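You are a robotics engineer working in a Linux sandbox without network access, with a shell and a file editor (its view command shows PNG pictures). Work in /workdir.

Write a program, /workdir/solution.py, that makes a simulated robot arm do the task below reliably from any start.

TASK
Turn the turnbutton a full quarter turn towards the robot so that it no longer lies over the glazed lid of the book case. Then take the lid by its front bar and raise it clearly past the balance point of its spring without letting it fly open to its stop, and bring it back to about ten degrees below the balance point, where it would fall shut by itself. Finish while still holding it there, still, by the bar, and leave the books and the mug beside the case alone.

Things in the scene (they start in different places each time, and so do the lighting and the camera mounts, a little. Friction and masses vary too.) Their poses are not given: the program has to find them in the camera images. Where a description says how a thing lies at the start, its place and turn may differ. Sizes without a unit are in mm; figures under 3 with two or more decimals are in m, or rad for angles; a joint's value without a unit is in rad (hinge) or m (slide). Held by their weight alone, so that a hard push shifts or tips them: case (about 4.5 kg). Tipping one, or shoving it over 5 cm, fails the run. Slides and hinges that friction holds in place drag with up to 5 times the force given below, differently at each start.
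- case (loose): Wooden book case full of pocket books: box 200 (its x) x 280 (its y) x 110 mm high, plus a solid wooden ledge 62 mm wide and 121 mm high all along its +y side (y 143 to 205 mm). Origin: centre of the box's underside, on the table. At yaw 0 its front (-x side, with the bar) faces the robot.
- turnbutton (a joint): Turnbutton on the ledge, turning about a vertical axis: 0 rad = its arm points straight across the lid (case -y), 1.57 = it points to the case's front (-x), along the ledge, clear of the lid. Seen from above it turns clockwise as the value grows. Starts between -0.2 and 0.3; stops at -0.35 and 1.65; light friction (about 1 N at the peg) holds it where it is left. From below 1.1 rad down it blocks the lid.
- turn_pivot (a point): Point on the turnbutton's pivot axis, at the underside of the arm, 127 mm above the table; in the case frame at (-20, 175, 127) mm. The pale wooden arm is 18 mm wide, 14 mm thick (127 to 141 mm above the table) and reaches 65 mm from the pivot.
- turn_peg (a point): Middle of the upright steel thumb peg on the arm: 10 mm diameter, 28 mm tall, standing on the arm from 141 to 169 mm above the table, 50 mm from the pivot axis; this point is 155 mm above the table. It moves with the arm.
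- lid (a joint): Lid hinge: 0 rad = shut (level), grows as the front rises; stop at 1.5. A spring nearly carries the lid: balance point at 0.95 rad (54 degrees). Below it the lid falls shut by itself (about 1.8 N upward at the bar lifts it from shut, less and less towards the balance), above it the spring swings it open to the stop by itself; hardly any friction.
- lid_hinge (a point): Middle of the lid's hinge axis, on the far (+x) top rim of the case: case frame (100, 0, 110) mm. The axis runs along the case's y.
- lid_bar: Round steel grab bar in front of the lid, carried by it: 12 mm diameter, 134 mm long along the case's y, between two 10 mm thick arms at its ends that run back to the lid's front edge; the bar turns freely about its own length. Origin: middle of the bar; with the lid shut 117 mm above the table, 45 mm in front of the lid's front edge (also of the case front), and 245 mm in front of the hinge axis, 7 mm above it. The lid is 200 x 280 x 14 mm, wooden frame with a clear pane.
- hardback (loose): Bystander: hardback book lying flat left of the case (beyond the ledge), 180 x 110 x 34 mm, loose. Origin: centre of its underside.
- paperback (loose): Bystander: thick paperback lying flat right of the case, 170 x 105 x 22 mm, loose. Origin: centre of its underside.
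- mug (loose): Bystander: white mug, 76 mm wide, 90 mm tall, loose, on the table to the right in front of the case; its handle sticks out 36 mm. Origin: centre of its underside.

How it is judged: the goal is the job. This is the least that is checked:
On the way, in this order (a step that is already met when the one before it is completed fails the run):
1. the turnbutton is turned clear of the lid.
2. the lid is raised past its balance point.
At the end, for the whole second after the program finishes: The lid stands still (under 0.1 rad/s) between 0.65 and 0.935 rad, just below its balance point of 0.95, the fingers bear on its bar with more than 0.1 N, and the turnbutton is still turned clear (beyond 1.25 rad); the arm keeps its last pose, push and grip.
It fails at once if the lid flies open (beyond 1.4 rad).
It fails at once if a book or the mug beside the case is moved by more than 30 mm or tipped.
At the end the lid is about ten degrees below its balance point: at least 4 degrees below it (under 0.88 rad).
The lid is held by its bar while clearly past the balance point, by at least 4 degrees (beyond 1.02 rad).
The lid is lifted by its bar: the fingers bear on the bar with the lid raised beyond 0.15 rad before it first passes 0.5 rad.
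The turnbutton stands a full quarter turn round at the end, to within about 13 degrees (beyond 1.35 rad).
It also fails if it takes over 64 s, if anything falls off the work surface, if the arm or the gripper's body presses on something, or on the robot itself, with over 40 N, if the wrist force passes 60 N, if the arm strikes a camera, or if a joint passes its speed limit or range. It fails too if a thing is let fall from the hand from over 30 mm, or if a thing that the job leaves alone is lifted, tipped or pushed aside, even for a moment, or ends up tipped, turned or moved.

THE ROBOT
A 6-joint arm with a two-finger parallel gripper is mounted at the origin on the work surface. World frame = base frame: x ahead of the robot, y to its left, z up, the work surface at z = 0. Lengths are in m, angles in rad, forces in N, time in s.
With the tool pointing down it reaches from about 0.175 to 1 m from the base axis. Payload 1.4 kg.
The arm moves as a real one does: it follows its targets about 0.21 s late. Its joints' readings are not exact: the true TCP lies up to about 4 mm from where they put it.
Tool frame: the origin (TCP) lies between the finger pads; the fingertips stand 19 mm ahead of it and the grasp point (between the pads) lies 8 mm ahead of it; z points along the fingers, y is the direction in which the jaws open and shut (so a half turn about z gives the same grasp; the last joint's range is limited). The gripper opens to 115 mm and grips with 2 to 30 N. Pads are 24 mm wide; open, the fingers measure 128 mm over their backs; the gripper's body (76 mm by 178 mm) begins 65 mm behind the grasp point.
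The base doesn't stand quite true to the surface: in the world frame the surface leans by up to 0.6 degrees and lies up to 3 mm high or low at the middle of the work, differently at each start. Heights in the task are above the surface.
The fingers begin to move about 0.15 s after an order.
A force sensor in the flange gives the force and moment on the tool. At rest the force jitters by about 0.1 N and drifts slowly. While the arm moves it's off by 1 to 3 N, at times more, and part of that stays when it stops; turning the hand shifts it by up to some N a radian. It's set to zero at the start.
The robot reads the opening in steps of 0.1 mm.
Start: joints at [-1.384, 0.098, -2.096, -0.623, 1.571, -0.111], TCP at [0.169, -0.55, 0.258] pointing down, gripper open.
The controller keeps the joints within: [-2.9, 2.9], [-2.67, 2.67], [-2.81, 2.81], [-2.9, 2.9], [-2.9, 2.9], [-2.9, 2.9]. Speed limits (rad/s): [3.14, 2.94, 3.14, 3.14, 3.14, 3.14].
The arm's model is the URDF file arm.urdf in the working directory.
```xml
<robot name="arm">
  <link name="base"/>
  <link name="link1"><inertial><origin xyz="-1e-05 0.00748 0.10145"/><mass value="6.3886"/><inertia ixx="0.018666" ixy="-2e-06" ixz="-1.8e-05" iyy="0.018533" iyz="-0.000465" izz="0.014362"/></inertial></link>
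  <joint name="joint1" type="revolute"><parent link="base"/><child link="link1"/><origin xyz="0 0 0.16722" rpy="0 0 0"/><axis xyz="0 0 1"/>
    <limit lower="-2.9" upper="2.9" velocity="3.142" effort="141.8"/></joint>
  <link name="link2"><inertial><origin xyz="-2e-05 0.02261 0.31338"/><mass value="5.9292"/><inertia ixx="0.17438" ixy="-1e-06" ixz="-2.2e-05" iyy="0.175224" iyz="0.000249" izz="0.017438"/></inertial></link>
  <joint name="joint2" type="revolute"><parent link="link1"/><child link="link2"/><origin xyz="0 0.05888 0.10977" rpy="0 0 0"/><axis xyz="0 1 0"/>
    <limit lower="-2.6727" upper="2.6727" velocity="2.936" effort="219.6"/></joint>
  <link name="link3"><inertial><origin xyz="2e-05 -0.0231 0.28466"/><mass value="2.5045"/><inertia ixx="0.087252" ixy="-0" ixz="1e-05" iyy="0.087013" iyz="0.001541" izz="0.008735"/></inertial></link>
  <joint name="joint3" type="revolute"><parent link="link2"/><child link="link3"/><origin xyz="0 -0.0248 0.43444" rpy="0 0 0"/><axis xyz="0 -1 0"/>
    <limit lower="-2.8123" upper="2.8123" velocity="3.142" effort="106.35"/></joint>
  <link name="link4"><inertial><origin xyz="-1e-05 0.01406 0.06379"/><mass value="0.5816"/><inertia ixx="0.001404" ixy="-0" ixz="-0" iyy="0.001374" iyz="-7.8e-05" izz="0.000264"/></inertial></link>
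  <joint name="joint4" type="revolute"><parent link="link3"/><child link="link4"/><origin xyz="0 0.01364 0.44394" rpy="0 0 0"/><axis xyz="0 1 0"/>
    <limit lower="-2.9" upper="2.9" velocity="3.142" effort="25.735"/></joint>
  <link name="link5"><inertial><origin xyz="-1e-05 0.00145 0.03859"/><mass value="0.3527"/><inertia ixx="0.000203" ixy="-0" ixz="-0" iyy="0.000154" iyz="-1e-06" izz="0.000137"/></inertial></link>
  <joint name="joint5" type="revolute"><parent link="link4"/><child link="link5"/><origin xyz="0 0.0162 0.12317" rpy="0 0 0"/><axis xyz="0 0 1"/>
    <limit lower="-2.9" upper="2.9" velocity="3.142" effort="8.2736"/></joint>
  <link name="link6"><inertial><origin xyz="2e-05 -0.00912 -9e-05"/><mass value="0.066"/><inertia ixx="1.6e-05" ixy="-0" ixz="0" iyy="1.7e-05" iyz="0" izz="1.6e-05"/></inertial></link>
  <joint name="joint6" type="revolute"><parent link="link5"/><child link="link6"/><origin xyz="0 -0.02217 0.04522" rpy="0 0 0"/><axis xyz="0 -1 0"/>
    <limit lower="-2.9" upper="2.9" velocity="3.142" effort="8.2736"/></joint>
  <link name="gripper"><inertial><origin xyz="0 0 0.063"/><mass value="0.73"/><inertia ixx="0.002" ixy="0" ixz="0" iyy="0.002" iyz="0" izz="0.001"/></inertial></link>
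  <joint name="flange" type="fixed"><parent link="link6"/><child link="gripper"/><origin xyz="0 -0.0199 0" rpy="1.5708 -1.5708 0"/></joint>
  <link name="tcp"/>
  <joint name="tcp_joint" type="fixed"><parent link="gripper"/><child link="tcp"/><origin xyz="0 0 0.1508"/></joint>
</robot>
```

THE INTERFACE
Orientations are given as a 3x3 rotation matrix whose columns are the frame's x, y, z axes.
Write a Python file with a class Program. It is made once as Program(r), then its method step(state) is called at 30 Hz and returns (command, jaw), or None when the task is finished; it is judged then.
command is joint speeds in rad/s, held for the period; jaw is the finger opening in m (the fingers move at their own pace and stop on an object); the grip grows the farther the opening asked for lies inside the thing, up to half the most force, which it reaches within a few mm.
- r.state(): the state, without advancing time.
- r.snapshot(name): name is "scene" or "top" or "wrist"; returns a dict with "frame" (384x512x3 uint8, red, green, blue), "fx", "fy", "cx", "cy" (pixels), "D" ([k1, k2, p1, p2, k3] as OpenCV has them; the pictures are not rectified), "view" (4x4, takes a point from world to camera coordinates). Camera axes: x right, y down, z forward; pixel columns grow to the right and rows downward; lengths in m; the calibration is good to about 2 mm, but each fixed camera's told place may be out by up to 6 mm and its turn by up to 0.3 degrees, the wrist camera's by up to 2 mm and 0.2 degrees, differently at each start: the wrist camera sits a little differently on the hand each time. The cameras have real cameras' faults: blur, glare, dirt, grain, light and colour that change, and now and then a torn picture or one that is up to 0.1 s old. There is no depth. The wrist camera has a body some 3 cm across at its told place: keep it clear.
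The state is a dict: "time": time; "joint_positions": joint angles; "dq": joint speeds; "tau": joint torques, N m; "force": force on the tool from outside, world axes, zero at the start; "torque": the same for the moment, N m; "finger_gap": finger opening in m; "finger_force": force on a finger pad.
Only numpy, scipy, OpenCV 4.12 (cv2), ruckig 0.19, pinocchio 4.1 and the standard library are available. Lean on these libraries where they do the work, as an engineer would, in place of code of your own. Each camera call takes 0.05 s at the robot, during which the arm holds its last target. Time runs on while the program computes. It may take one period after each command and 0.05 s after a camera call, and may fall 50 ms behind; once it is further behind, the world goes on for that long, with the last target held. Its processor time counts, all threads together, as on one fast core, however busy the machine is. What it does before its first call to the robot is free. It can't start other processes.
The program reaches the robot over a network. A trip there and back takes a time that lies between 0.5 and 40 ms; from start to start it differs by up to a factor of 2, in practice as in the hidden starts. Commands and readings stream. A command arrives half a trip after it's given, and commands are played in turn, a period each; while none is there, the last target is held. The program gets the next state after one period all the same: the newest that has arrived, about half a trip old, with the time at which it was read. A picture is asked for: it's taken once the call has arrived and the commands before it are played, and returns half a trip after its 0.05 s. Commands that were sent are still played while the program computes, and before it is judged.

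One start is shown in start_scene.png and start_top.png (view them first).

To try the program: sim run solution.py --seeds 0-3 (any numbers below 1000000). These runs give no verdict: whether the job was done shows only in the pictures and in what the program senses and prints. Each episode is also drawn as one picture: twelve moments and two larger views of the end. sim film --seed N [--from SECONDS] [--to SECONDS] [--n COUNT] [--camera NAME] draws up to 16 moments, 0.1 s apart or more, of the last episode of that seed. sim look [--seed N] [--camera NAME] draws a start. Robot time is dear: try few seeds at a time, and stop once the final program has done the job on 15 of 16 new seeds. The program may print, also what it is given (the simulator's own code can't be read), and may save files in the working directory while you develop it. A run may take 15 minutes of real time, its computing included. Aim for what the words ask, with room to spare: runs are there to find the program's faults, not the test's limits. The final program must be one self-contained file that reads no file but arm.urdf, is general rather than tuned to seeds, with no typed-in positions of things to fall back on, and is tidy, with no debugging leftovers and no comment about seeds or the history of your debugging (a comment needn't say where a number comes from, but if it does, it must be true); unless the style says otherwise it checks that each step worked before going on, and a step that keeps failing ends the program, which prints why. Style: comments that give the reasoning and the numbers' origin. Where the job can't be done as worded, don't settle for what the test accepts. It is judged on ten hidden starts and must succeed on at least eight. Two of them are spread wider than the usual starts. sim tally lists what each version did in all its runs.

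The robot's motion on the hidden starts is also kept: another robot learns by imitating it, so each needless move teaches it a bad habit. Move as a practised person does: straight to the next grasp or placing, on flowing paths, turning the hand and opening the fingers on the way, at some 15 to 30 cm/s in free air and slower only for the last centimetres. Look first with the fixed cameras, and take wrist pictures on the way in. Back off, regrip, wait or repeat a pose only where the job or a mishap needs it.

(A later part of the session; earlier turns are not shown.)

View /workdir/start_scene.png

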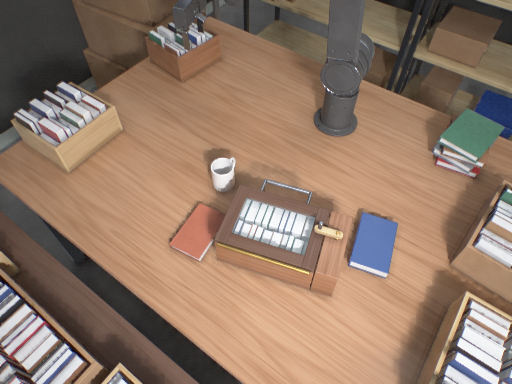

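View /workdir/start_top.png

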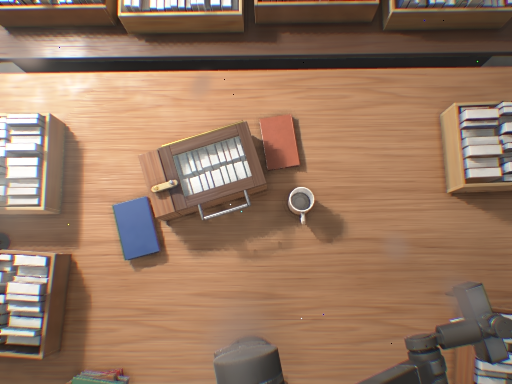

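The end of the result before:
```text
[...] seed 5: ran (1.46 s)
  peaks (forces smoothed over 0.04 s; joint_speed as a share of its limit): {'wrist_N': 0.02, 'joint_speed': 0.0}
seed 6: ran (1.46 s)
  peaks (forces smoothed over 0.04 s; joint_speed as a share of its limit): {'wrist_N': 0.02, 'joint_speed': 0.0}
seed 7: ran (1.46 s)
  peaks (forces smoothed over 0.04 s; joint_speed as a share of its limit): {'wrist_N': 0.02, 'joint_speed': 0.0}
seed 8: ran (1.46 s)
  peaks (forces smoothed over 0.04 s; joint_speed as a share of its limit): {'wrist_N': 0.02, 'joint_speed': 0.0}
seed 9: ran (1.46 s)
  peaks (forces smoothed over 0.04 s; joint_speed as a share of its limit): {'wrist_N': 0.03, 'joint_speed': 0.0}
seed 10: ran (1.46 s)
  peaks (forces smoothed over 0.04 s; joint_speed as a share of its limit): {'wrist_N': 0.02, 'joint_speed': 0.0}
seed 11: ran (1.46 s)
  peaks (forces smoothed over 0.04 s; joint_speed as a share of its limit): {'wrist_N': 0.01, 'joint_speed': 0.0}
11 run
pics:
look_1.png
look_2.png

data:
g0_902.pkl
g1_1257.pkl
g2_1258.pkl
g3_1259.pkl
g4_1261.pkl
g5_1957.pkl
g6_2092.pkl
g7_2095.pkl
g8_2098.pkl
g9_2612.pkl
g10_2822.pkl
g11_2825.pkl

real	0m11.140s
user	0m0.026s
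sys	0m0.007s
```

```bash
cd /workdir; cat > dev/mont.py <<'E'
import pickle,glob,cv2,numpy as np
fs=sorted(glob.glob('data/g*.pkl'),key=lambda f:int(f.split('/g')[1].split('_')[0]))
D=[pickle.load(open(f,'rb')) for f in fs]
for n,(x,y) in (('top',(90,70)),('scene',(110,110))):
    ims=[cv2.resize(d[n]['frame'][y:y+210,x:x+320,::-1],None,fx=1.5,fy=1.5,interpolation=cv2.INTER_CUBIC) for d in D]
    cv2.imwrite(f'pics/m_{n}.png',np.vstack([np.hstack(ims[i:i+3]) for i in range(0,12,3)]))
cv2.imwrite('pics/z.png',np.hstack([cv2.resize(D[0]['top']['frame'][100:260,120:290,::-1],None,fx=5,fy=5,interpolation=cv2.INTER_CUBIC),cv2.resize(D[0]['scene']['frame'][150:310,190:360,::-1],None,fx=5,fy=5,interpolation=cv2.INTER_CUBIC)]))
for d in D: print([np.linalg.inv(d[n]['view'])[:3,3].round(3) for n in ('scene','top','wrist')],d['top']['fx'],d['scene']['D'])
E
python3 dev/mont.py
```

View /workdir/pics/m_top.png

View /workdir/pics/m_scene.png

View /workdir/pics/z.png

```text
[array([1.108, 0.4  , 1.094]), array([ 0.317, -0.061,  1.495]), array([ 0.184, -0.628,  0.387])] 472.0 [0. 0. 0. 0. 0.]
[array([1.119, 0.385, 1.045]), array([ 0.311, -0.042,  1.515]), array([ 0.184, -0.629,  0.388])] 472.0 [0. 0. 0. 0. 0.]
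[array([1.125, 0.404, 1.079]), array([ 0.308, -0.036,  1.518]), array([ 0.184, -0.629,  0.388])] 472.0 [0. 0. 0. 0. 0.]
[array([1.115, 0.393, 1.081]), array([ 0.308, -0.047,  1.516]), array([ 0.184, -0.628,  0.387])] 472.0 [0. 0. 0. 0. 0.]
[array([1.13 , 0.423, 1.074]), array([ 0.309, -0.053,  1.521]), array([ 0.184, -0.628,  0.387])] 472.0 [0. 0. 0. 0. 0.]
[array([1.114, 0.384, 1.078]), array([ 0.309, -0.044,  1.504]), array([ 0.184, -0.628,  0.387])] 472.0 [0. 0. 0. 0. 0.]
[array([1.117, 0.398, 1.08 ]), array([ 0.347, -0.059,  1.51 ]), array([ 0.184, -0.629,  0.388])] 472.0 [0. 0. 0. 0. 0.]
[array([1.097, 0.38 , 1.058]), array([ 0.289, -0.064,  1.498]), array([ 0.184, -0.629,  0.388])] 472.0 [0. 0. 0. 0. 0.]
[array([1.144, 0.406, 1.047]), array([ 0.336, -0.033,  1.51 ]), array([ 0.184, -0.628,  0.387])] 472.0 [0. 0. 0. 0. 0.]
[array([1.122, 0.416, 1.055]), array([ 0.319, -0.038,  1.519]), array([ 0.184, -0.629,  0.388])] 472.0 [0. 0. 0. 0. 0.]
[array([1.118, 0.406, 1.072]), array([ 0.346, -0.058,  1.526]), array([ 0.184, -0.629,  0.388])] 472.0 [0. 0. 0. 0. 0.]
[array([1.098, 0.426, 1.072]), array([ 0.3  , -0.046,  1.521]), array([ 0.184, -0.628,  0.387])] 472.0 [0. 0. 0. 0. 0.]
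```

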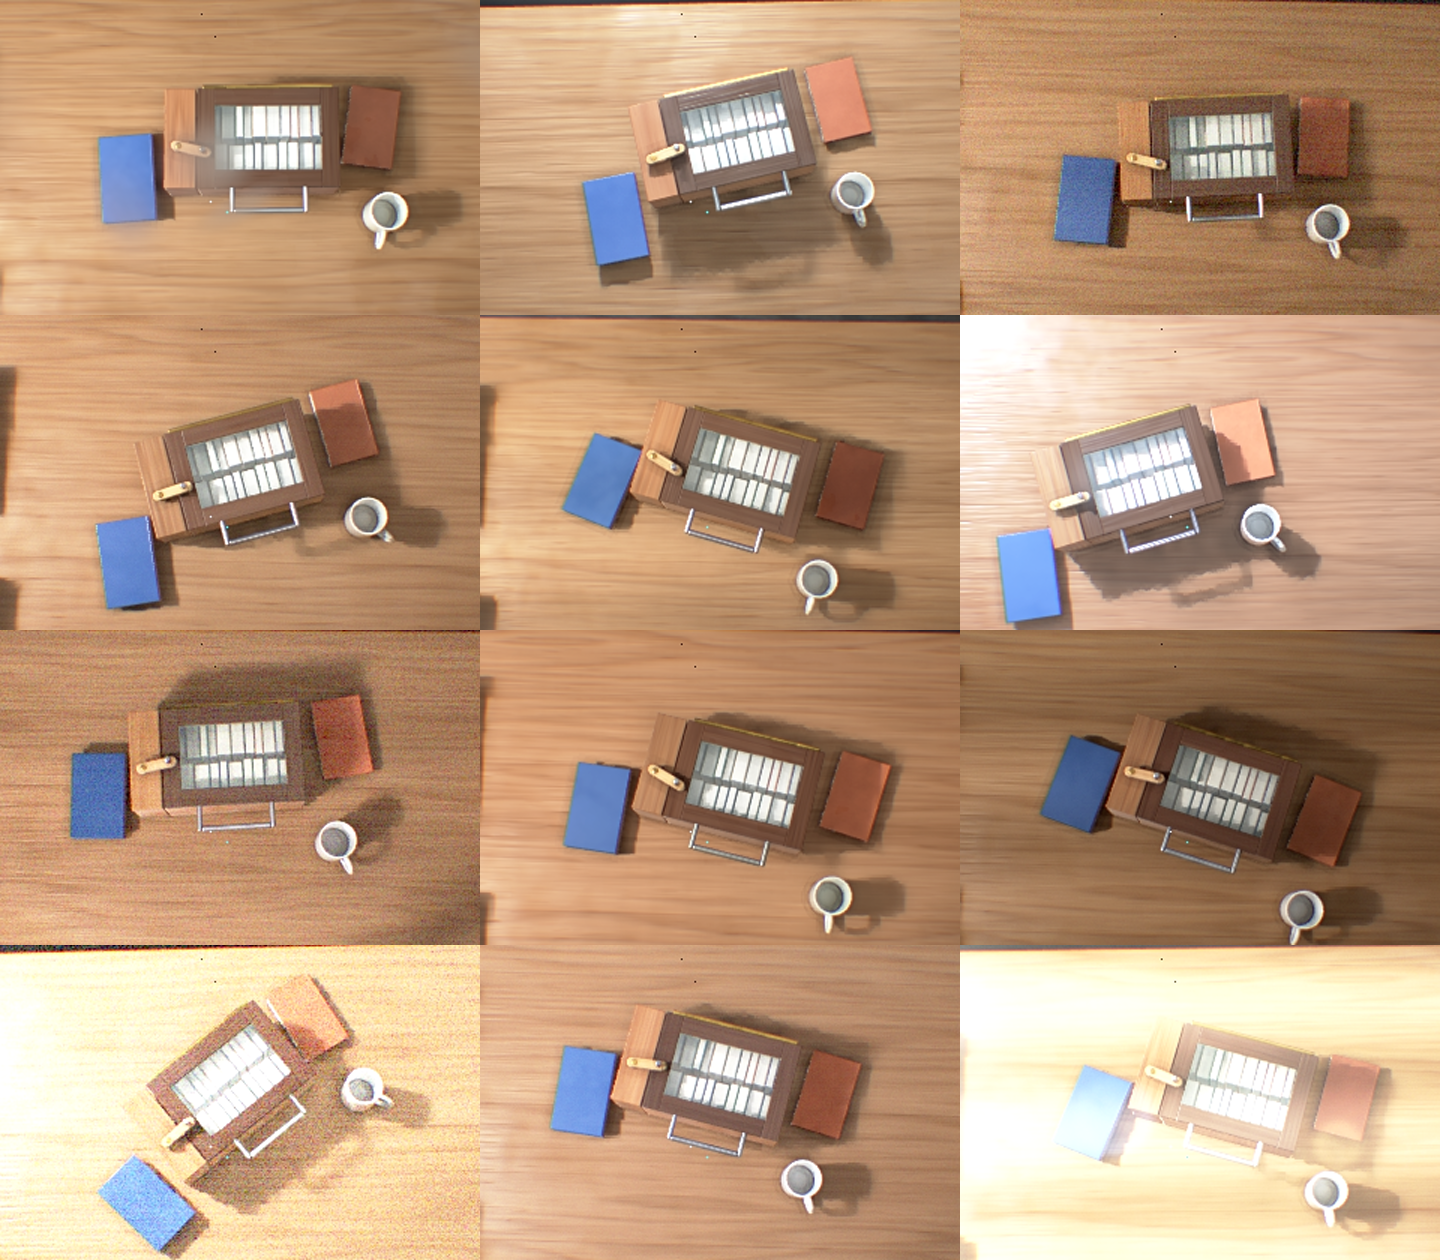

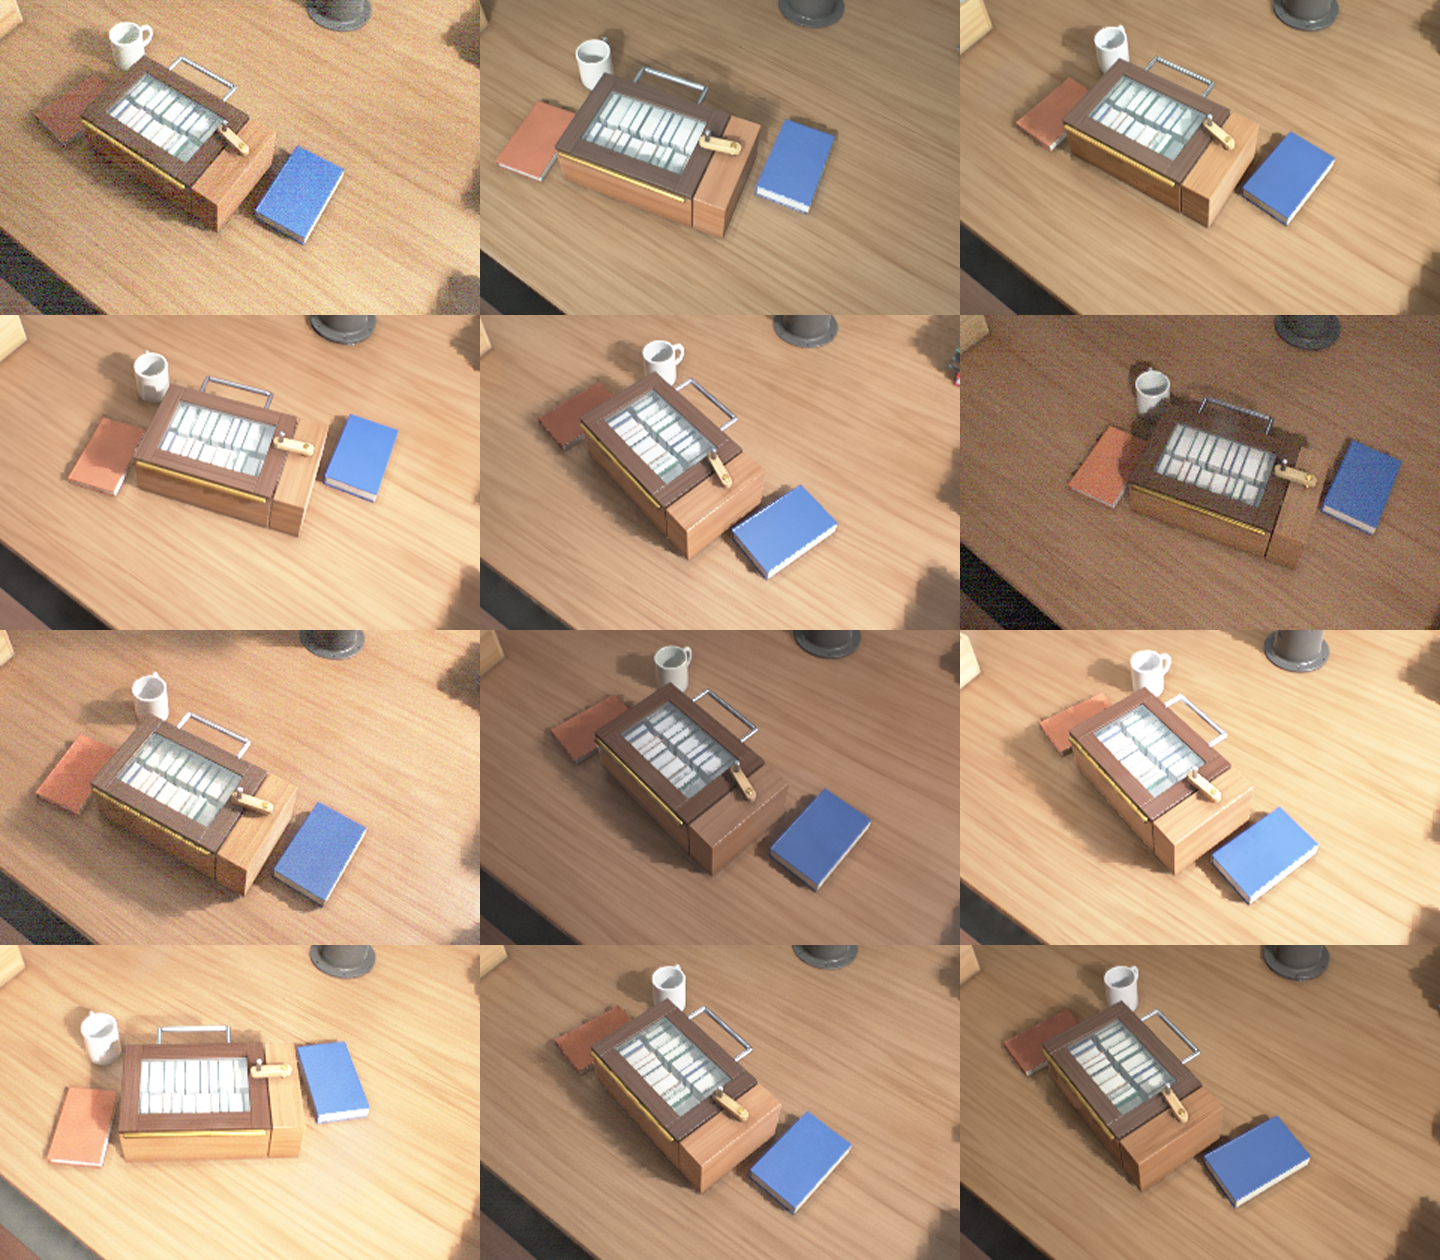

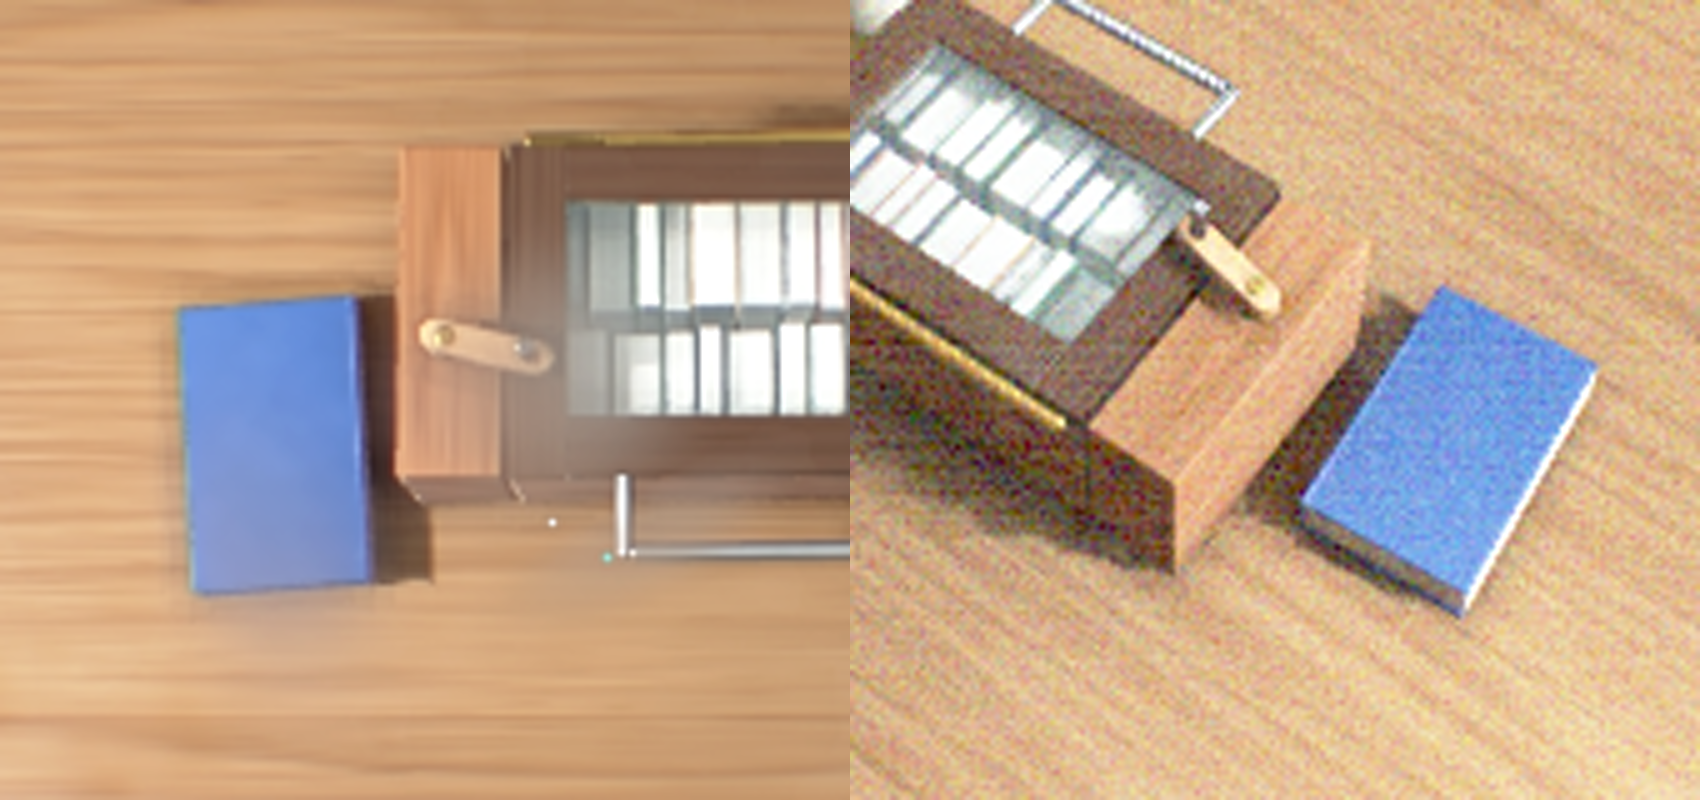

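```bash
cd /workdir; cat > dev/coarse.py <<'E'
import numpy as np, cv2
def rz(a):
    c,s=np.cos(a),np.sin(a); return np.array([[c,-s,0],[s,c,0],[0,0,1.]])
def K(sh): return np.array([[sh['fx'],0,sh['cx']],[0,sh['fy'],sh['cy']],[0,0,1]])
def coarse(shots):
    cell=.005;n=200
    t=np.zeros((40,56),np.float32); t[7:-7,7:-7]=1
    ims=[cv2.GaussianBlur(np.log(s['frame'][...,2].astype(np.float32)+20),(0,0),.8) for s in shots]
    best=(-9,)
    for yaw in np.arange(-1.2,1.21,.06):
        R=rz(yaw); o=np.array([.6,0,.124])-R@[n*cell/2,n*cell/2,0]
        sc=0
        for s,im in zip(shots,ims):
            V=s['view']; H=K(s)@np.c_[V[:3,:3]@R[:,1]*cell,V[:3,:3]@R[:,0]*cell,V[:3,:3]@o+V[:3,3]]
            w=cv2.warpPerspective(im,H,(n,n),flags=cv2.INTER_LINEAR|cv2.WARP_INVERSE_MAP,borderMode=cv2.BORDER_REPLICATE)
            sc=sc+cv2.matchTemplate(w,t,cv2.TM_CCOEFF_NORMED)/len(shots)
        _,m,_,(c,r)=cv2.minMaxLoc(sc)
        if m>best[0]:
            p=o+R@[(r+19.5)*cell,(c+27.5)*cell,0]; best=(m,p[0],p[1],yaw)
    return best
if __name__=='__main__':
    import pickle,glob,time
    cv2.setNumThreads(1)
    fs=sorted(glob.glob('data/g*.pkl'),key=lambda f:int(f.split('/g')[1].split('_')[0]))
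    for f in fs:
        d=pickle.load(open(f,'rb'));t=time.time()
        b=coarse([d['top'],d['scene']]);t=time.time()-t
        print(np.round(b,3),np.round(coarse([d['top']]),3),np.round(coarse([d['scene']]),3),round(t,3))
E
python3 dev/coarse.py
python3 - <<'E'
import pinocchio as pin,numpy as np,pickle,glob
np.set_printoptions(precision=4,suppress=True)
m=pin.buildModelFromUrdf('/workdir/arm.urdf');d=m.createData();f=m.getFrameId('tcp')
for g in sorted(glob.glob('/workdir/data/g*'))[:3]:
    D=pickle.load(open(g,'rb'));pin.framesForwardKinematics(m,d,D['state']['joint_positions']);T=d.oMf[f].homogeneous
    print(T);print(np.linalg.inv(D['wrist']['view']@T))
E
```

```text
[ 0.872  0.608 -0.083  0.   ] [ 0.89   0.608 -0.083  0.   ] [ 0.902  0.598 -0.087  0.   ] 0.074
[ 0.836  0.622 -0.049  0.18 ] [ 0.879  0.617 -0.05   0.18 ] [ 0.905  0.632 -0.053  0.18 ] 0.071
[ 0.878  0.596 -0.063  0.06 ] [ 0.913  0.597 -0.068  0.06 ] [ 0.885  0.596 -0.058  0.06 ] 0.073
[ 0.871  0.568 -0.007  0.3  ] [ 0.909  0.563 -0.009  0.3  ] [ 0.915  0.572 -0.001  0.3  ] 0.059
[ 0.9    0.575 -0.048 -0.24 ] [ 0.902  0.575 -0.048 -0.24 ] [ 0.898  0.575 -0.048 -0.24 ] 0.064
[0.895 0.564 0.091 0.3  ] [0.903 0.559 0.089 0.3  ] [0.909 0.565 0.086 0.3  ] 0.064
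[ 0.859  0.643 -0.015  0.06 ] [ 0.909  0.638 -0.015  0.06 ] [ 0.881  0.648 -0.015  0.06 ] 0.062
[ 0.891  0.573 -0.049 -0.18 ] [ 0.917  0.569 -0.052 -0.24 ] [ 0.882  0.571 -0.047 -0.24 ] 0.063
[ 0.879  0.57  -0.072 -0.3  ] [ 0.906  0.564 -0.075 -0.3  ] [ 0.907  0.571 -0.067 -0.3  ] 0.064
[ 0.927  0.625 -0.003  0.66 ] [ 0.921  0.625 -0.003  0.66 ] [0.948 0.621 0.001 0.66 ] 0.061
[ 0.89   0.606 -0.03  -0.24 ] [ 0.931  0.6   -0.033 -0.24 ] [ 0.9    0.607 -0.025 -0.24 ] 0.061
[ 0.795  0.602 -0.085 -0.24 ] [ 0.846  0.592 -0.084 -0.3  ] [ 0.866  0.608 -0.084 -0.3  ] 0.064
[[ 0.2934 -0.956  -0.0003  0.1686]
 [-0.956  -0.2934  0.0018 -0.549 ]
 [-0.0018 -0.0002 -1.      0.2567]
 [ 0.      0.      0.      1.    ]]
[[ 0.0008 -0.9556 -0.2945  0.0799]
 [ 1.      0.0007  0.0005  0.0086]
 [-0.0002 -0.2945  0.9556 -0.1309]
 [ 0.      0.      0.      1.    ]]
[[ 0.2934 -0.956  -0.0002  0.1687]
 [-0.956  -0.2934  0.0011 -0.5496]
 [-0.0011 -0.0001 -1.      0.2571]
 [ 0.      0.      0.      1.    ]]
[[ 0.0008 -0.9556 -0.2945  0.0799]
 [ 1.      0.0007  0.0005  0.0086]
 [-0.0002 -0.2945  0.9556 -0.1309]
 [ 0.      0.      0.      1.    ]]
[[ 0.2934 -0.956  -0.0005  0.1686]
 [-0.956  -0.2934  0.0025 -0.549 ]
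 [-0.0025 -0.0003 -1.      0.2563]
 [ 0.      0.      0.      1.    ]]
[[ 0.0008 -0.9556 -0.2945  0.0799]
 [ 1.      0.0007  0.0005  0.0086]
 [-0.0002 -0.2945  0.9556 -0.1309]
 [ 0.      0.      0.      1.    ]]
```

```bash
cd /workdir; cat dev/coarse.py | sed '/^if __name__/,$d' > dev/probe.py; cat >> dev/probe.py <<'E'
import pinocchio as pin, pickle, os, time
from ruckig import Ruckig, InputParameter, Trajectory
DT=1/30
class Program:
    def __init__(s,r):
        cv2.setNumThreads(1)
        s.r=r; s.m=pin.buildModelFromUrdf('arm.urdf'); s.d=s.m.createData(); s.f=s.m.getFrameId('tcp')
        s.strokes=[]; s.t=0; s.jaw=.115; s.log=[]; s.shots=[]
        s.g=s.run()
    def step(s,st):
        s.st=st
        return next(s.g,None)
    def add(s,goal,v):
        d=goal-s.goal; s.goal=goal.copy(); L=max(np.linalg.norm(d[:3]),abs(d[3])*.15)
        i=InputParameter(1); i.current_position=[0]; i.target_position=[L]; i.max_velocity=[v]; i.max_acceleration=[.6]; i.max_jerk=[3]
        tr=Trajectory(1); Ruckig(1).calculate(i,tr); s.strokes.append((s.t,tr,d/L)); return s.t+tr.duration
    def until(s,t):
        while s.t<t:
            s.t+=DT; p=s.p0+sum(d*tr.at_time(min(s.t-t0,tr.duration))[0][0] for t0,tr,d in s.strokes)
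            T=pin.SE3(rz(p[3])@np.diag([1.,-1,-1]),p[:3]); q=s.q.copy()
            for _ in range(3):
                J=pin.computeFrameJacobian(s.m,s.d,q,s.f); pin.framesForwardKinematics(s.m,s.d,q)
                q+=np.linalg.solve(J,pin.log6(s.d.oMf[s.f].actInv(T)).vector)
            dq=(q-s.q)/DT; s.q=q; s.log.append((s.t,p,q,s.st)); yield dq,s.jaw
    def shot(s,tag):
        x=s.r.snapshot('wrist'); x['tag']=tag; x['st']=s.r.state(); x['t']=s.t; s.shots.append(x)
    def run(s):
        fixed=[s.r.snapshot('top'),s.r.snapshot('scene')]
        _,x,y,yaw=coarse(fixed)
        s.q=np.array(s.st['joint_positions']); pin.framesForwardKinematics(s.m,s.d,s.q); T=s.d.oMf[s.f]
        s.p0=np.r_[T.translation,np.arctan2(T.rotation[1,0],T.rotation[0,0])]; s.goal=s.p0.copy()
        W=lambda a,b,c,d:np.r_[rz(yaw)@[a,b,c]+[x,y,0],yaw+d]
        t=s.add(W(-.02,.125,.25,0),.28); s.jaw=.045
        for k in (.9,.6,.3):
            yield from s.until(t-k); s.shot('move')
        yield from s.until(t+.6); s.shot('still'); s.shot('still')
        t=s.add(W(-.02,.125,.21,0),.1)
        yield from s.until(t-.2); s.shot('down')
        yield from s.until(t+.5); s.shot('low')
        t=s.add(W(-.07,.175,.22,-1.57),.15)
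        yield from s.until(t+.5); s.shot('end')
        t=s.add(W(-.145,0,.20,-1.57),.2)
        yield from s.until(t-.2); s.shot('barmove')
        yield from s.until(t+.5); s.shot('bar')
        pickle.dump(dict(fixed=fixed,shots=s.shots,log=s.log,pose=(x,y,yaw)),open('data/p%d.pkl'%len([f for f in os.listdir('data') if f[0]=='p']),'wb'))
E
for s in 0 9 11 5; do sim run dev/probe.py --seeds $s; done
python3 - <<'E'
import pickle,cv2,numpy as np
D=[pickle.load(open(f'/workdir/data/p{i}.pkl','rb')) for i in range(4)]
cv2.imwrite('/workdir/pics/w.png',np.vstack([np.hstack([d['shots'][k]['frame'][...,::-1] for k in (0,3,7,9)]) for d in D]))
cv2.imwrite('/workdir/pics/z.png',np.hstack([cv2.resize(D[0]['shots'][k]['frame'][...,::-1],None,fx=2,fy=2,interpolation=cv2.INTER_CUBIC) for k in (3,9)]))
E
```

View /workdir/pics/w.png

View /workdir/pics/z.png

```text
seed 0: ran (11.62 s)
  peaks (forces smoothed over 0.04 s; joint_speed as a share of its limit): {'wrist_N': 0.55, 'joint_speed': 0.34}
seed 0 drawn, picture: /workdir/pics/film_13_0.png
1 run
seed 9: ran (11.63 s)
  peaks (forces smoothed over 0.04 s; joint_speed as a share of its limit): {'wrist_N': 0.55, 'joint_speed': 0.32}
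seed 9 drawn, picture: /workdir/pics/film_14_9.png
1 run
seed 11: ran (11.68 s)
  peaks (forces smoothed over 0.04 s; joint_speed as a share of its limit): {'wrist_N': 0.55, 'joint_speed': 0.34}
seed 11 drawn, picture: /workdir/pics/film_15_11.png
1 run
seed 5: ran (11.97 s)
  peaks (forces smoothed over 0.04 s; joint_speed as a share of its limit): {'wrist_N': 0.54, 'joint_speed': 0.34}
seed 5 drawn, picture: /workdir/pics/film_16_5.png
1 run
```

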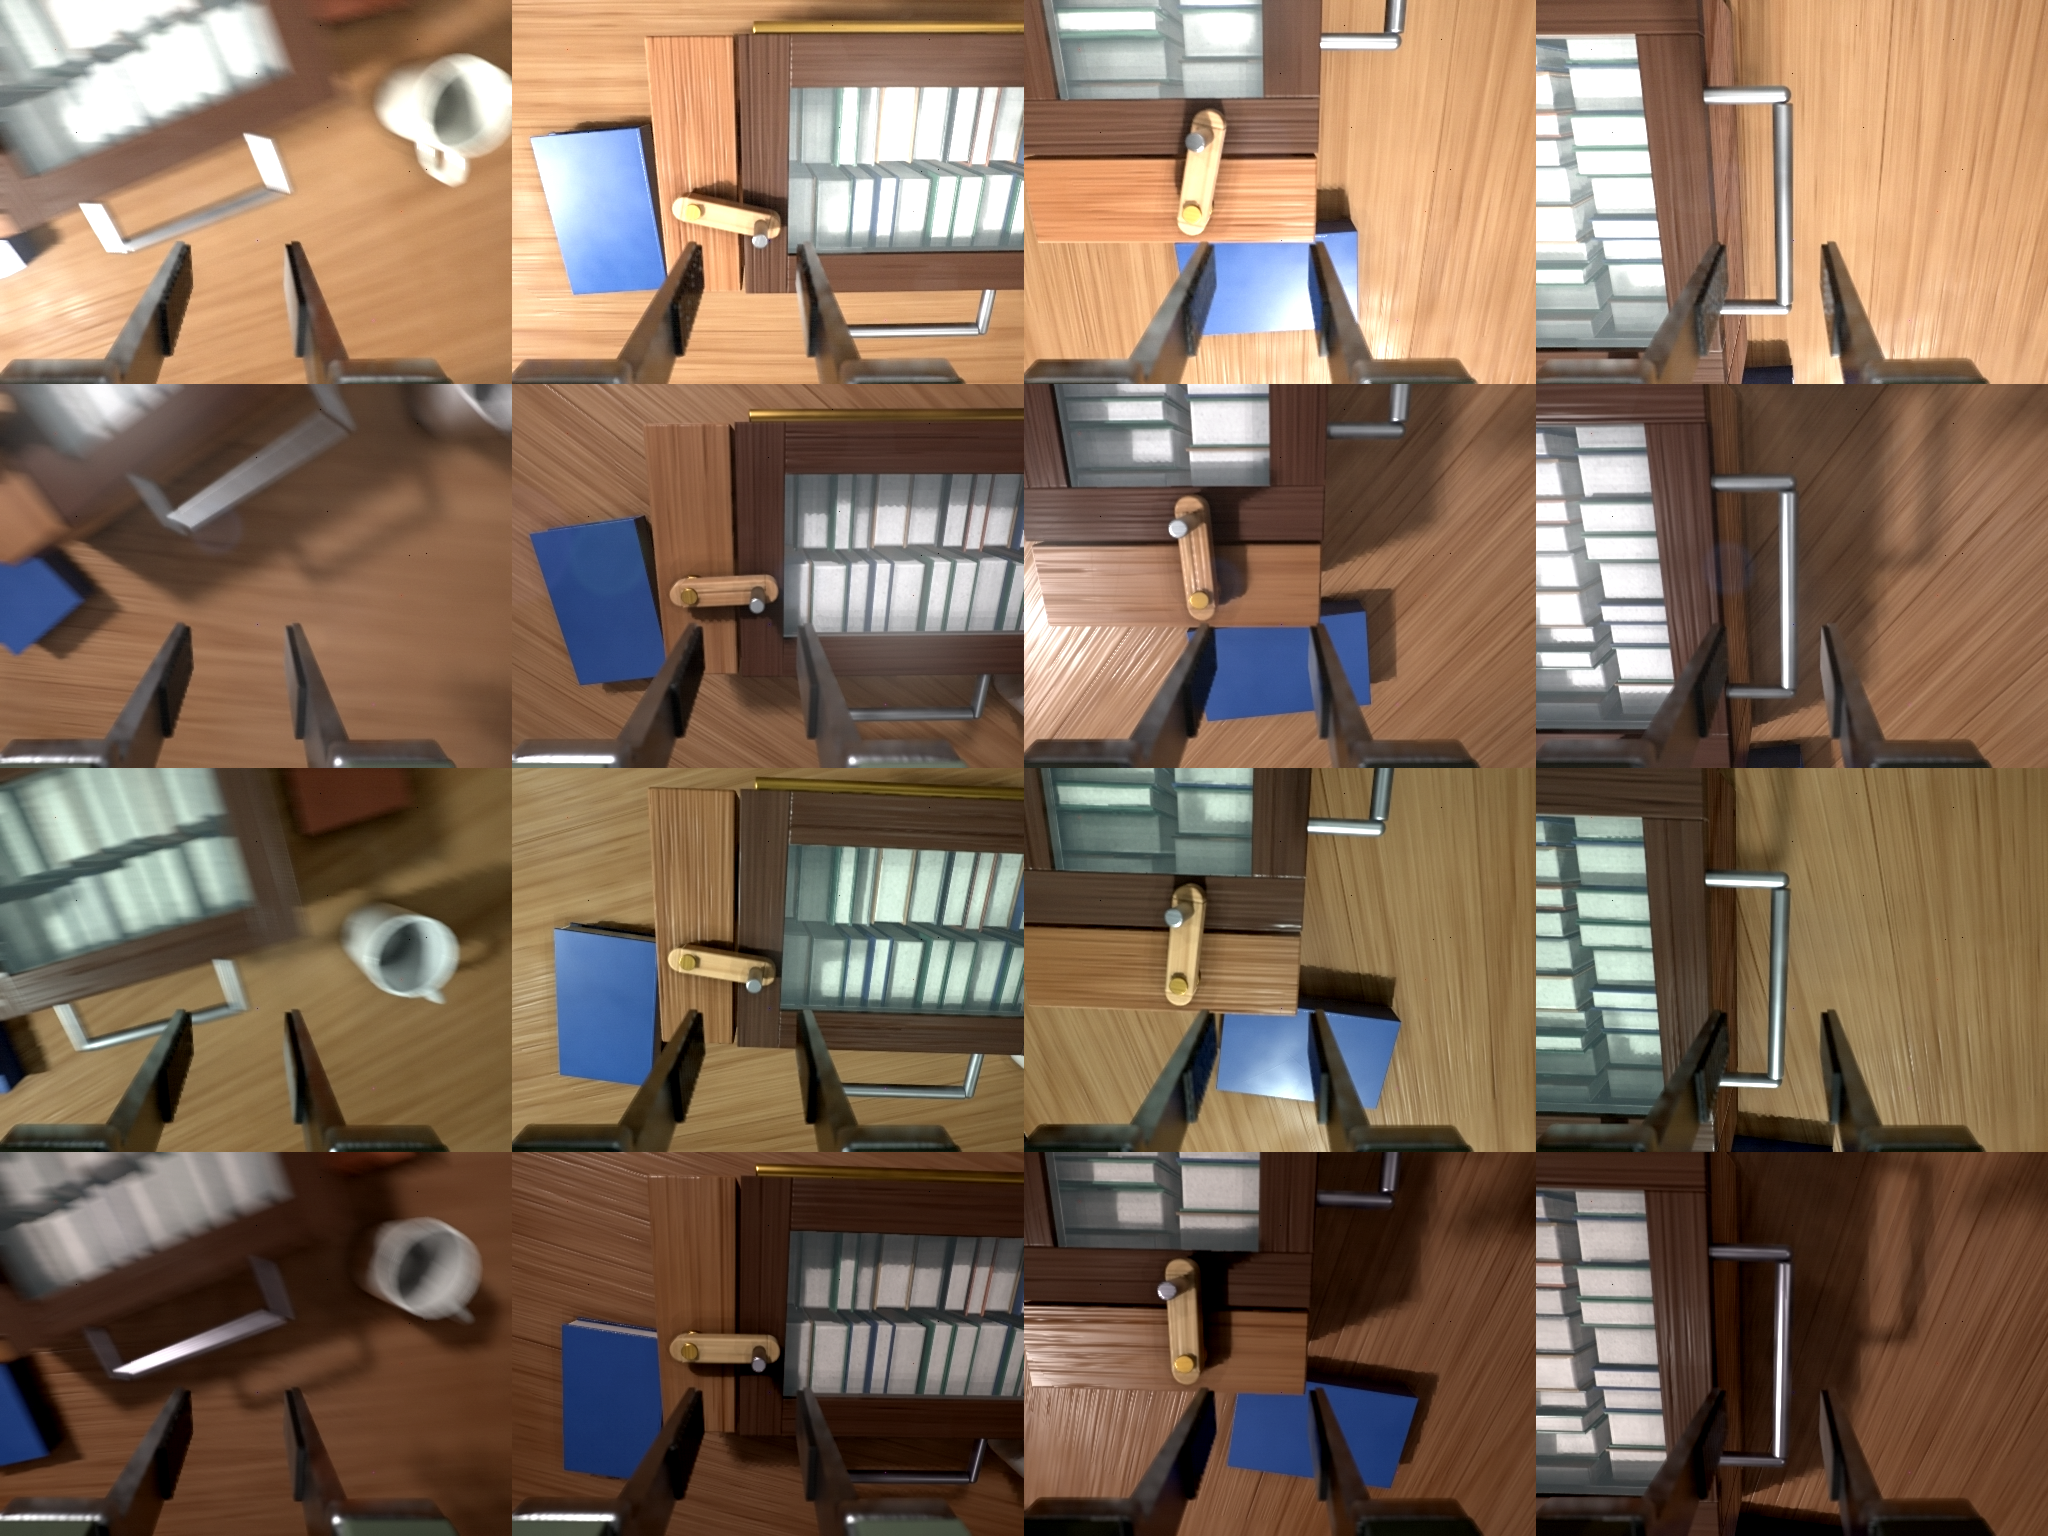

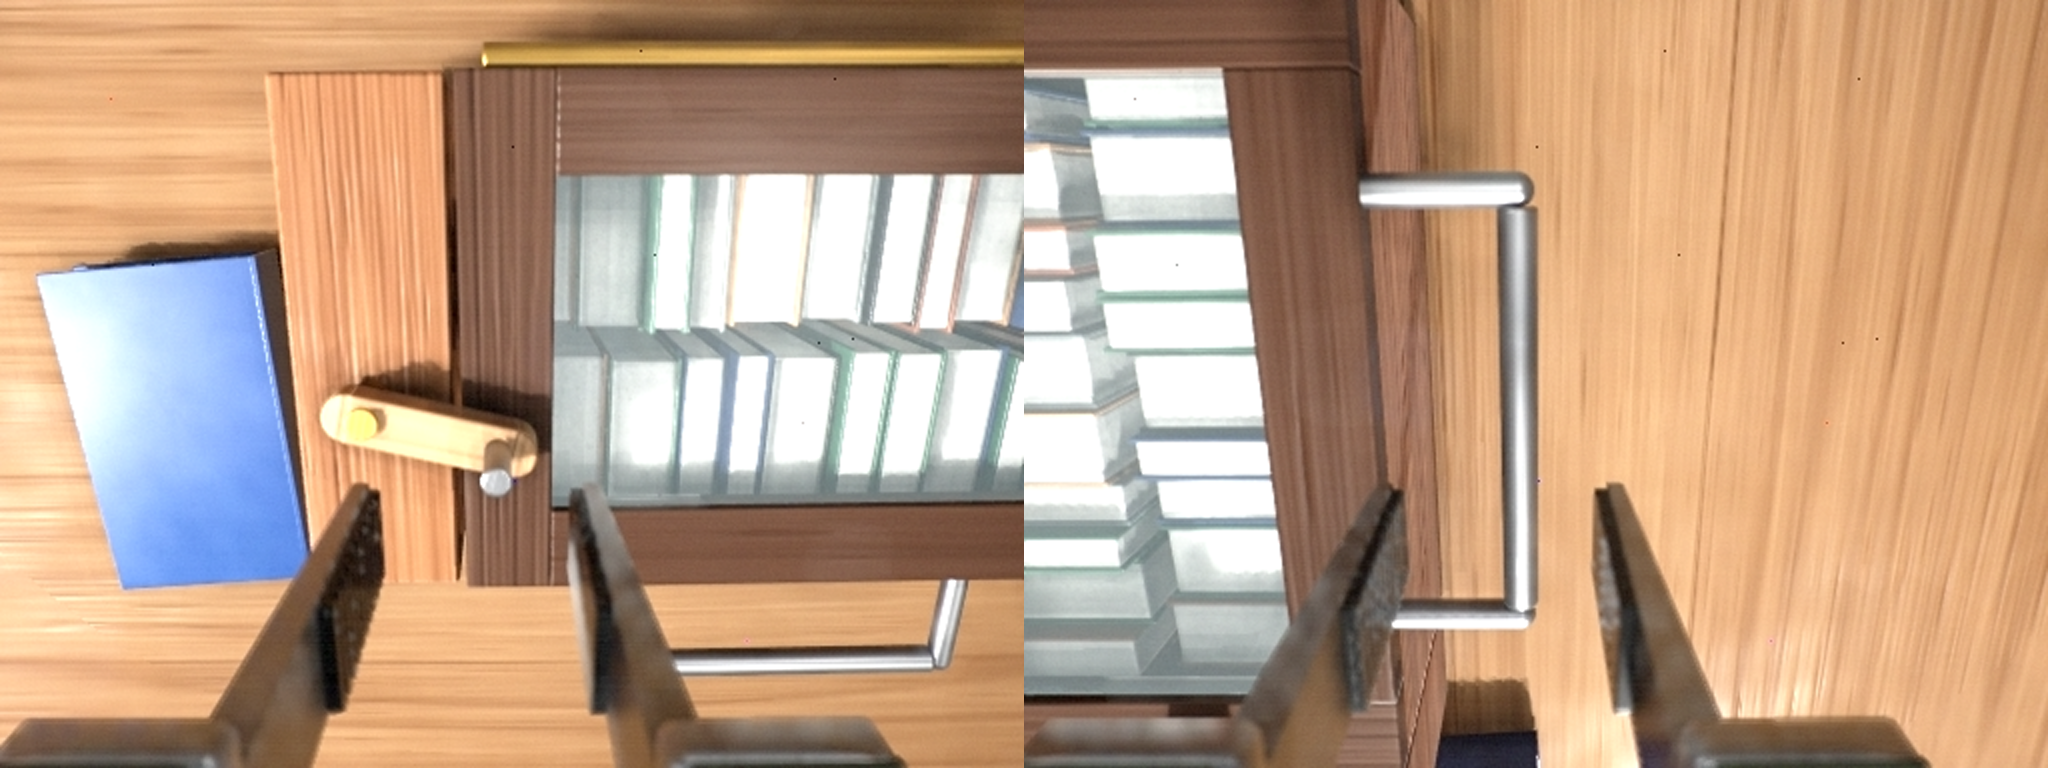

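```bash
cd /workdir; cat > dev/an.py <<'E'
import pickle,cv2,numpy as np,sys
sys.path.insert(0,'dev')
from coarse import *
np.set_printoptions(precision=4,suppress=True,linewidth=150)
D=[pickle.load(open(f'data/p{i}.pkl','rb')) for i in range(4)]
def back(sh,uv,z,pose):
    n=cv2.undistortPoints(np.array(uv,float).reshape(-1,1,2),K(sh),sh['D']).reshape(-1,2)
    C=np.linalg.inv(sh['view']); d=np.c_[n,np.ones(len(n))]@C[:3,:3].T
    P=C[:3,3]+d*((z-C[2,3])/d[:,2])[:,None]
    return (P-[pose[0],pose[1],0])@rz(pose[2])*1000
d=D[0]
print(back(d['shots'][3],np.array([[557,176],[1020,175],[553,506],[1020,501],[557,68],[452,68],[468,586],[1020,579]])/2-.25,.124,d['pose']))
print(back(d['shots'][3],np.array([[266,73],[441,71],[312,582],[455,581]])/2-.25,.121,d['pose']))
print(back(d['shots'][3],np.array([[363,423]])/2-.25,.144,d['pose']),back(d['shots'][3],np.array([[495,482]])/2-.25,.169,d['pose']))
print(back(d['shots'][3],np.array([[321,412],[537,452],[440,410],[430,459]])/2-.25,.141,d['pose']))
print(back(d['shots'][9],np.array([[1225-1024,69],[1290-1024,690],[1355-1024,69],[1380-1024,450]])/2-.25,.124,d['pose']))
print(back(d['shots'][9],np.array([[1520-1024,208],[1520-1024,605],[1400-1024,189],[1450-1024,615]])/2-.25,.117,d['pose']))
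for d in D[:2]:
  for s in d['shots']: print(s['tag'],round(s['t'],3),s['st']['time'],np.linalg.inv(s['view'])[:3,3],s['st']['dq'])
L=D[0]['log']
for t,p,q,st in L[0:130:3]: print(round(t,2),round(st['time'],3),round(q[0],4),round(st['joint_positions'][0],4),round(st['dq'][0],3),st['force'].round(1),round(st['finger_gap'],4))
E
python3 dev/an.py
```

```text
[[  60.8903   98.5783  124.    ]
 [  62.0358  -67.6635  124.    ]
 [ -68.7296   97.5059  124.    ]
 [ -67.0504  -95.8845  124.    ]
 [  96.5846   99.2786  124.    ]
 [  96.5826  135.1996  124.    ]
 [-106.5632  132.9485  124.    ]
 [-104.0483 -104.0253  124.    ]]
[[  95.6825  200.1844  121.    ]
 [  96.0471  139.2538  121.    ]
 [-106.8403  200.5187  121.    ]
 [-106.0305  138.6925  121.    ]]
[[-25.4204 168.7008 144.    ]] [[-37.3502 120.3096 169.    ]]
[[-22.2273 184.5877 141.    ]
 [-37.9455 105.1478 141.    ]
 [-21.408  140.8139 141.    ]
 [-40.802  145.1123 141.    ]]
[[ -67.4788 -108.6813  124.    ]
 [ -64.5494   99.5516  124.    ]
 [-103.6108 -108.5249  124.    ]
 [-103.8291    4.7236  124.    ]]
[[-148.974   -70.7199  117.    ]
 [-148.58     67.398   117.    ]
 [-113.2171  -76.255   117.    ]
 [-123.3024   71.7598  117.    ]]
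move 2.367 2.525 [ 0.5361 -0.1669  0.3849] [ 0.5551  0.2549  0.2199 -0.0348  0.0003  0.0669]
move 2.667 2.8833 [ 0.5912 -0.0837  0.3842] [ 0.461   0.3144  0.3096 -0.0071  0.0007  0.0026]
move 2.967 3.2333 [ 0.6383 -0.0104  0.3839] [ 0.2811  0.2477  0.2704  0.0242  0.001  -0.0355]
still 3.867 4.1917 [0.6678 0.0337 0.3819] [ 0.0016  0.002   0.0012 -0.0021  0.0002  0.0013]
still 3.867 4.2417 [0.6678 0.0337 0.3819] [ 0.002   0.0016 -0.0001  0.0001  0.0007 -0.0009]
down 4.433 4.8667 [0.668  0.0339 0.3614] [ 0.0003  0.1545 -0.075  -0.2048  0.     -0.0005]
low 5.133 5.6167 [0.6679 0.0339 0.3423] [-0.001   0.0025 -0.0012 -0.0009 -0.0013 -0.0008]
end 7.667 8.2083 [0.5296 0.0126 0.3516] [ 0.0015 -0.0017  0.0001  0.0021  0.0002  0.0036]
barmove 8.967 9.5583 [ 0.465  -0.1374  0.3347] [-0.2747 -0.0525 -0.0945 -0.0409  0.0002 -0.2665]
bar 9.667 10.3167 [ 0.4547 -0.1623  0.3317] [-0.0032 -0.0004 -0.0008  0.0006  0.0001  0.0001]
move 2.4 2.5583 [ 0.5083 -0.096   0.3842] [ 0.6175  0.2551  0.1862 -0.068   0.0026 -0.1114]
move 2.7 2.9083 [ 0.5483 -0.0037  0.3834] [ 0.5204  0.3332  0.2831 -0.0528 -0.     -0.1739]
move 3.0 3.2667 [0.5815 0.0795 0.3825] [ 0.2934  0.2452  0.2322 -0.011   0.0016 -0.1486]
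still 3.9 4.2167 [0.6004 0.1254 0.3811] [ 0.002   0.0015  0.0019 -0.0001 -0.0001 -0.0001]
still 3.9 4.2667 [0.6005 0.1254 0.381 ] [ 0.0016  0.0027  0.0007 -0.0001 -0.0006 -0.0006]
down 4.467 4.8833 [0.6006 0.1256 0.3614] [ 0.0006  0.1728 -0.0821 -0.2321 -0.0004 -0.001 ]
low 5.167 5.6417 [0.6005 0.1256 0.3415] [-0.0003  0.0027 -0.0003 -0.001   0.     -0.0006]
end 7.7 8.225 [0.5044 0.0239 0.3509] [ 0.0005 -0.0016 -0.      0.0008  0.0009  0.0035]
barmove 9.0 9.575 [ 0.5451 -0.1336  0.3333] [-0.2242  0.1447  0.1099 -0.0342 -0.0013 -0.2215]
bar 9.7 10.3333 [ 0.5522 -0.16    0.3311] [-0.0023  0.0018  0.0001 -0.0002  0.0001 -0.0006]
0.03 0.0 -1.3844 -1.3844 0.001 [0. 0. 0.] 0.1151
0.13 0.208 -1.3829 -1.3844 -0.001 [-0.  -0.   0.1] 0.1151
0.23 0.308 -1.3764 -1.3844 0.001 [-0.1 -0.4 -0. ] 0.1116
0.33 0.408 -1.3621 -1.3829 0.034 [-0.9 -0.8  0.3] 0.0979
0.43 0.508 -1.3394 -1.3765 0.094 [-1.1 -0.3 -0.5] 0.0823
0.53 0.608 -1.3075 -1.3634 0.17 [-1.3 -0.5  0.2] 0.0663
0.63 0.708 -1.2678 -1.3424 0.252 [-2.6 -1.   0.2] 0.0507
0.73 0.808 -1.2241 -1.313 0.332 [-2.6 -1.  -0.3] 0.0457
0.83 0.908 -1.1777 -1.2766 0.391 [-2.2 -1.  -1.2] 0.0451
0.93 1.008 -1.1287 -1.2353 0.433 [-1.7  0.3 -0.8] 0.045
1.03 1.108 -1.0773 -1.1904 0.464 [-2.6  0.5 -0.7] 0.045
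1.13 1.208 -1.0234 -1.1426 0.493 [-2.4  0.9 -0.7] 0.045
1.23 1.308 -0.9674 -1.0922 0.516 [-5.8  0.6 -0.7] 0.045
1.33 1.408 -0.9095 -1.0393 0.54 [-4.5  1.  -0.8] 0.045
1.43 1.508 -0.8499 -0.9842 0.561 [-4.   0.1 -0.8] 0.045
1.53 1.608 -0.7892 -0.9271 0.579 [-5.3  0.9  0.5] 0.045
1.63 1.708 -0.7277 -0.8683 0.594 [-5.2 -0.3 -0.4] 0.045
1.73 1.808 -0.6658 -0.8082 0.607 [-6.8 -0.2 -1. ] 0.045
1.83 1.908 -0.6042 -0.7472 0.613 [-6.4 -1.7 -0.4] 0.045
1.93 2.008 -0.5431 -0.6857 0.616 [-7.1 -1.8  0. ] 0.045
2.03 2.108 -0.4831 -0.6242 0.613 [-7.9 -1.1 -0.1] 0.045
2.13 2.208 -0.4245 -0.5632 0.607 [-10.7  -1.8  -0. ] 0.045
2.23 2.308 -0.3676 -0.503 0.596 [-8.7 -1.2  1. ] 0.045
2.33 2.408 -0.3128 -0.4441 0.581 [-8.4 -2.6 -0.7] 0.045
2.43 2.558 -0.2601 -0.3597 0.505 [-9.4 -2.4  0.5] 0.045
2.53 2.658 -0.2097 -0.3153 0.423 [-10.2  -3.3  -0.2] 0.045
2.63 2.758 -0.1618 -0.2712 0.459 [-9.4 -2.3 -1.5] 0.045
2.73 2.917 -0.1185 -0.198 0.414 [-9.4 -3.3 -0.5] 0.045
2.83 3.017 -0.0839 -0.1621 0.337 [-11.8  -6.6   0.9] 0.045
2.93 3.117 -0.0594 -0.1281 0.339 [-10.9  -4.9  -0.8] 0.045
3.03 3.267 -0.0444 -0.0824 0.243 [-11.1  -4.8   0.7] 0.045
3.13 3.367 -0.0378 -0.0633 0.153 [-11.9  -6.6  -0.2] 0.045
3.23 3.467 -0.0365 -0.0507 0.101 [-12.4  -4.8  -0.1] 0.045
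3.33 3.567 -0.0365 -0.0432 0.053 [-11.9  -6.1  -0.3] 0.045
3.43 3.667 -0.0365 -0.0397 0.021 [-11.9  -5.9  -0.7] 0.045
3.53 3.767 -0.0365 -0.0383 0.009 [-12.   -5.8  -0.5] 0.045
3.63 3.867 -0.0365 -0.0376 0.004 [-12.   -6.1  -0.6] 0.045
3.73 3.967 -0.0365 -0.0373 0.003 [-12.2  -5.9  -0.6] 0.045
3.83 4.067 -0.0365 -0.037 0.002 [-12.2  -5.5   0.2] 0.045
3.93 4.275 -0.0365 -0.0366 0.001 [-11.9  -5.7  -0.1] 0.045
4.03 4.375 -0.0365 -0.0366 0.0 [-11.9  -5.7  -0.3] 0.045
4.13 4.475 -0.0365 -0.0365 0.0 [-11.9  -5.2  -0.5] 0.045
4.23 4.575 -0.0365 -0.0365 0.0 [-11.9  -5.5  -0. ] 0.045
4.33 4.675 -0.0365 -0.0365 0.0 [-11.9  -5.7   0.2] 0.045
```

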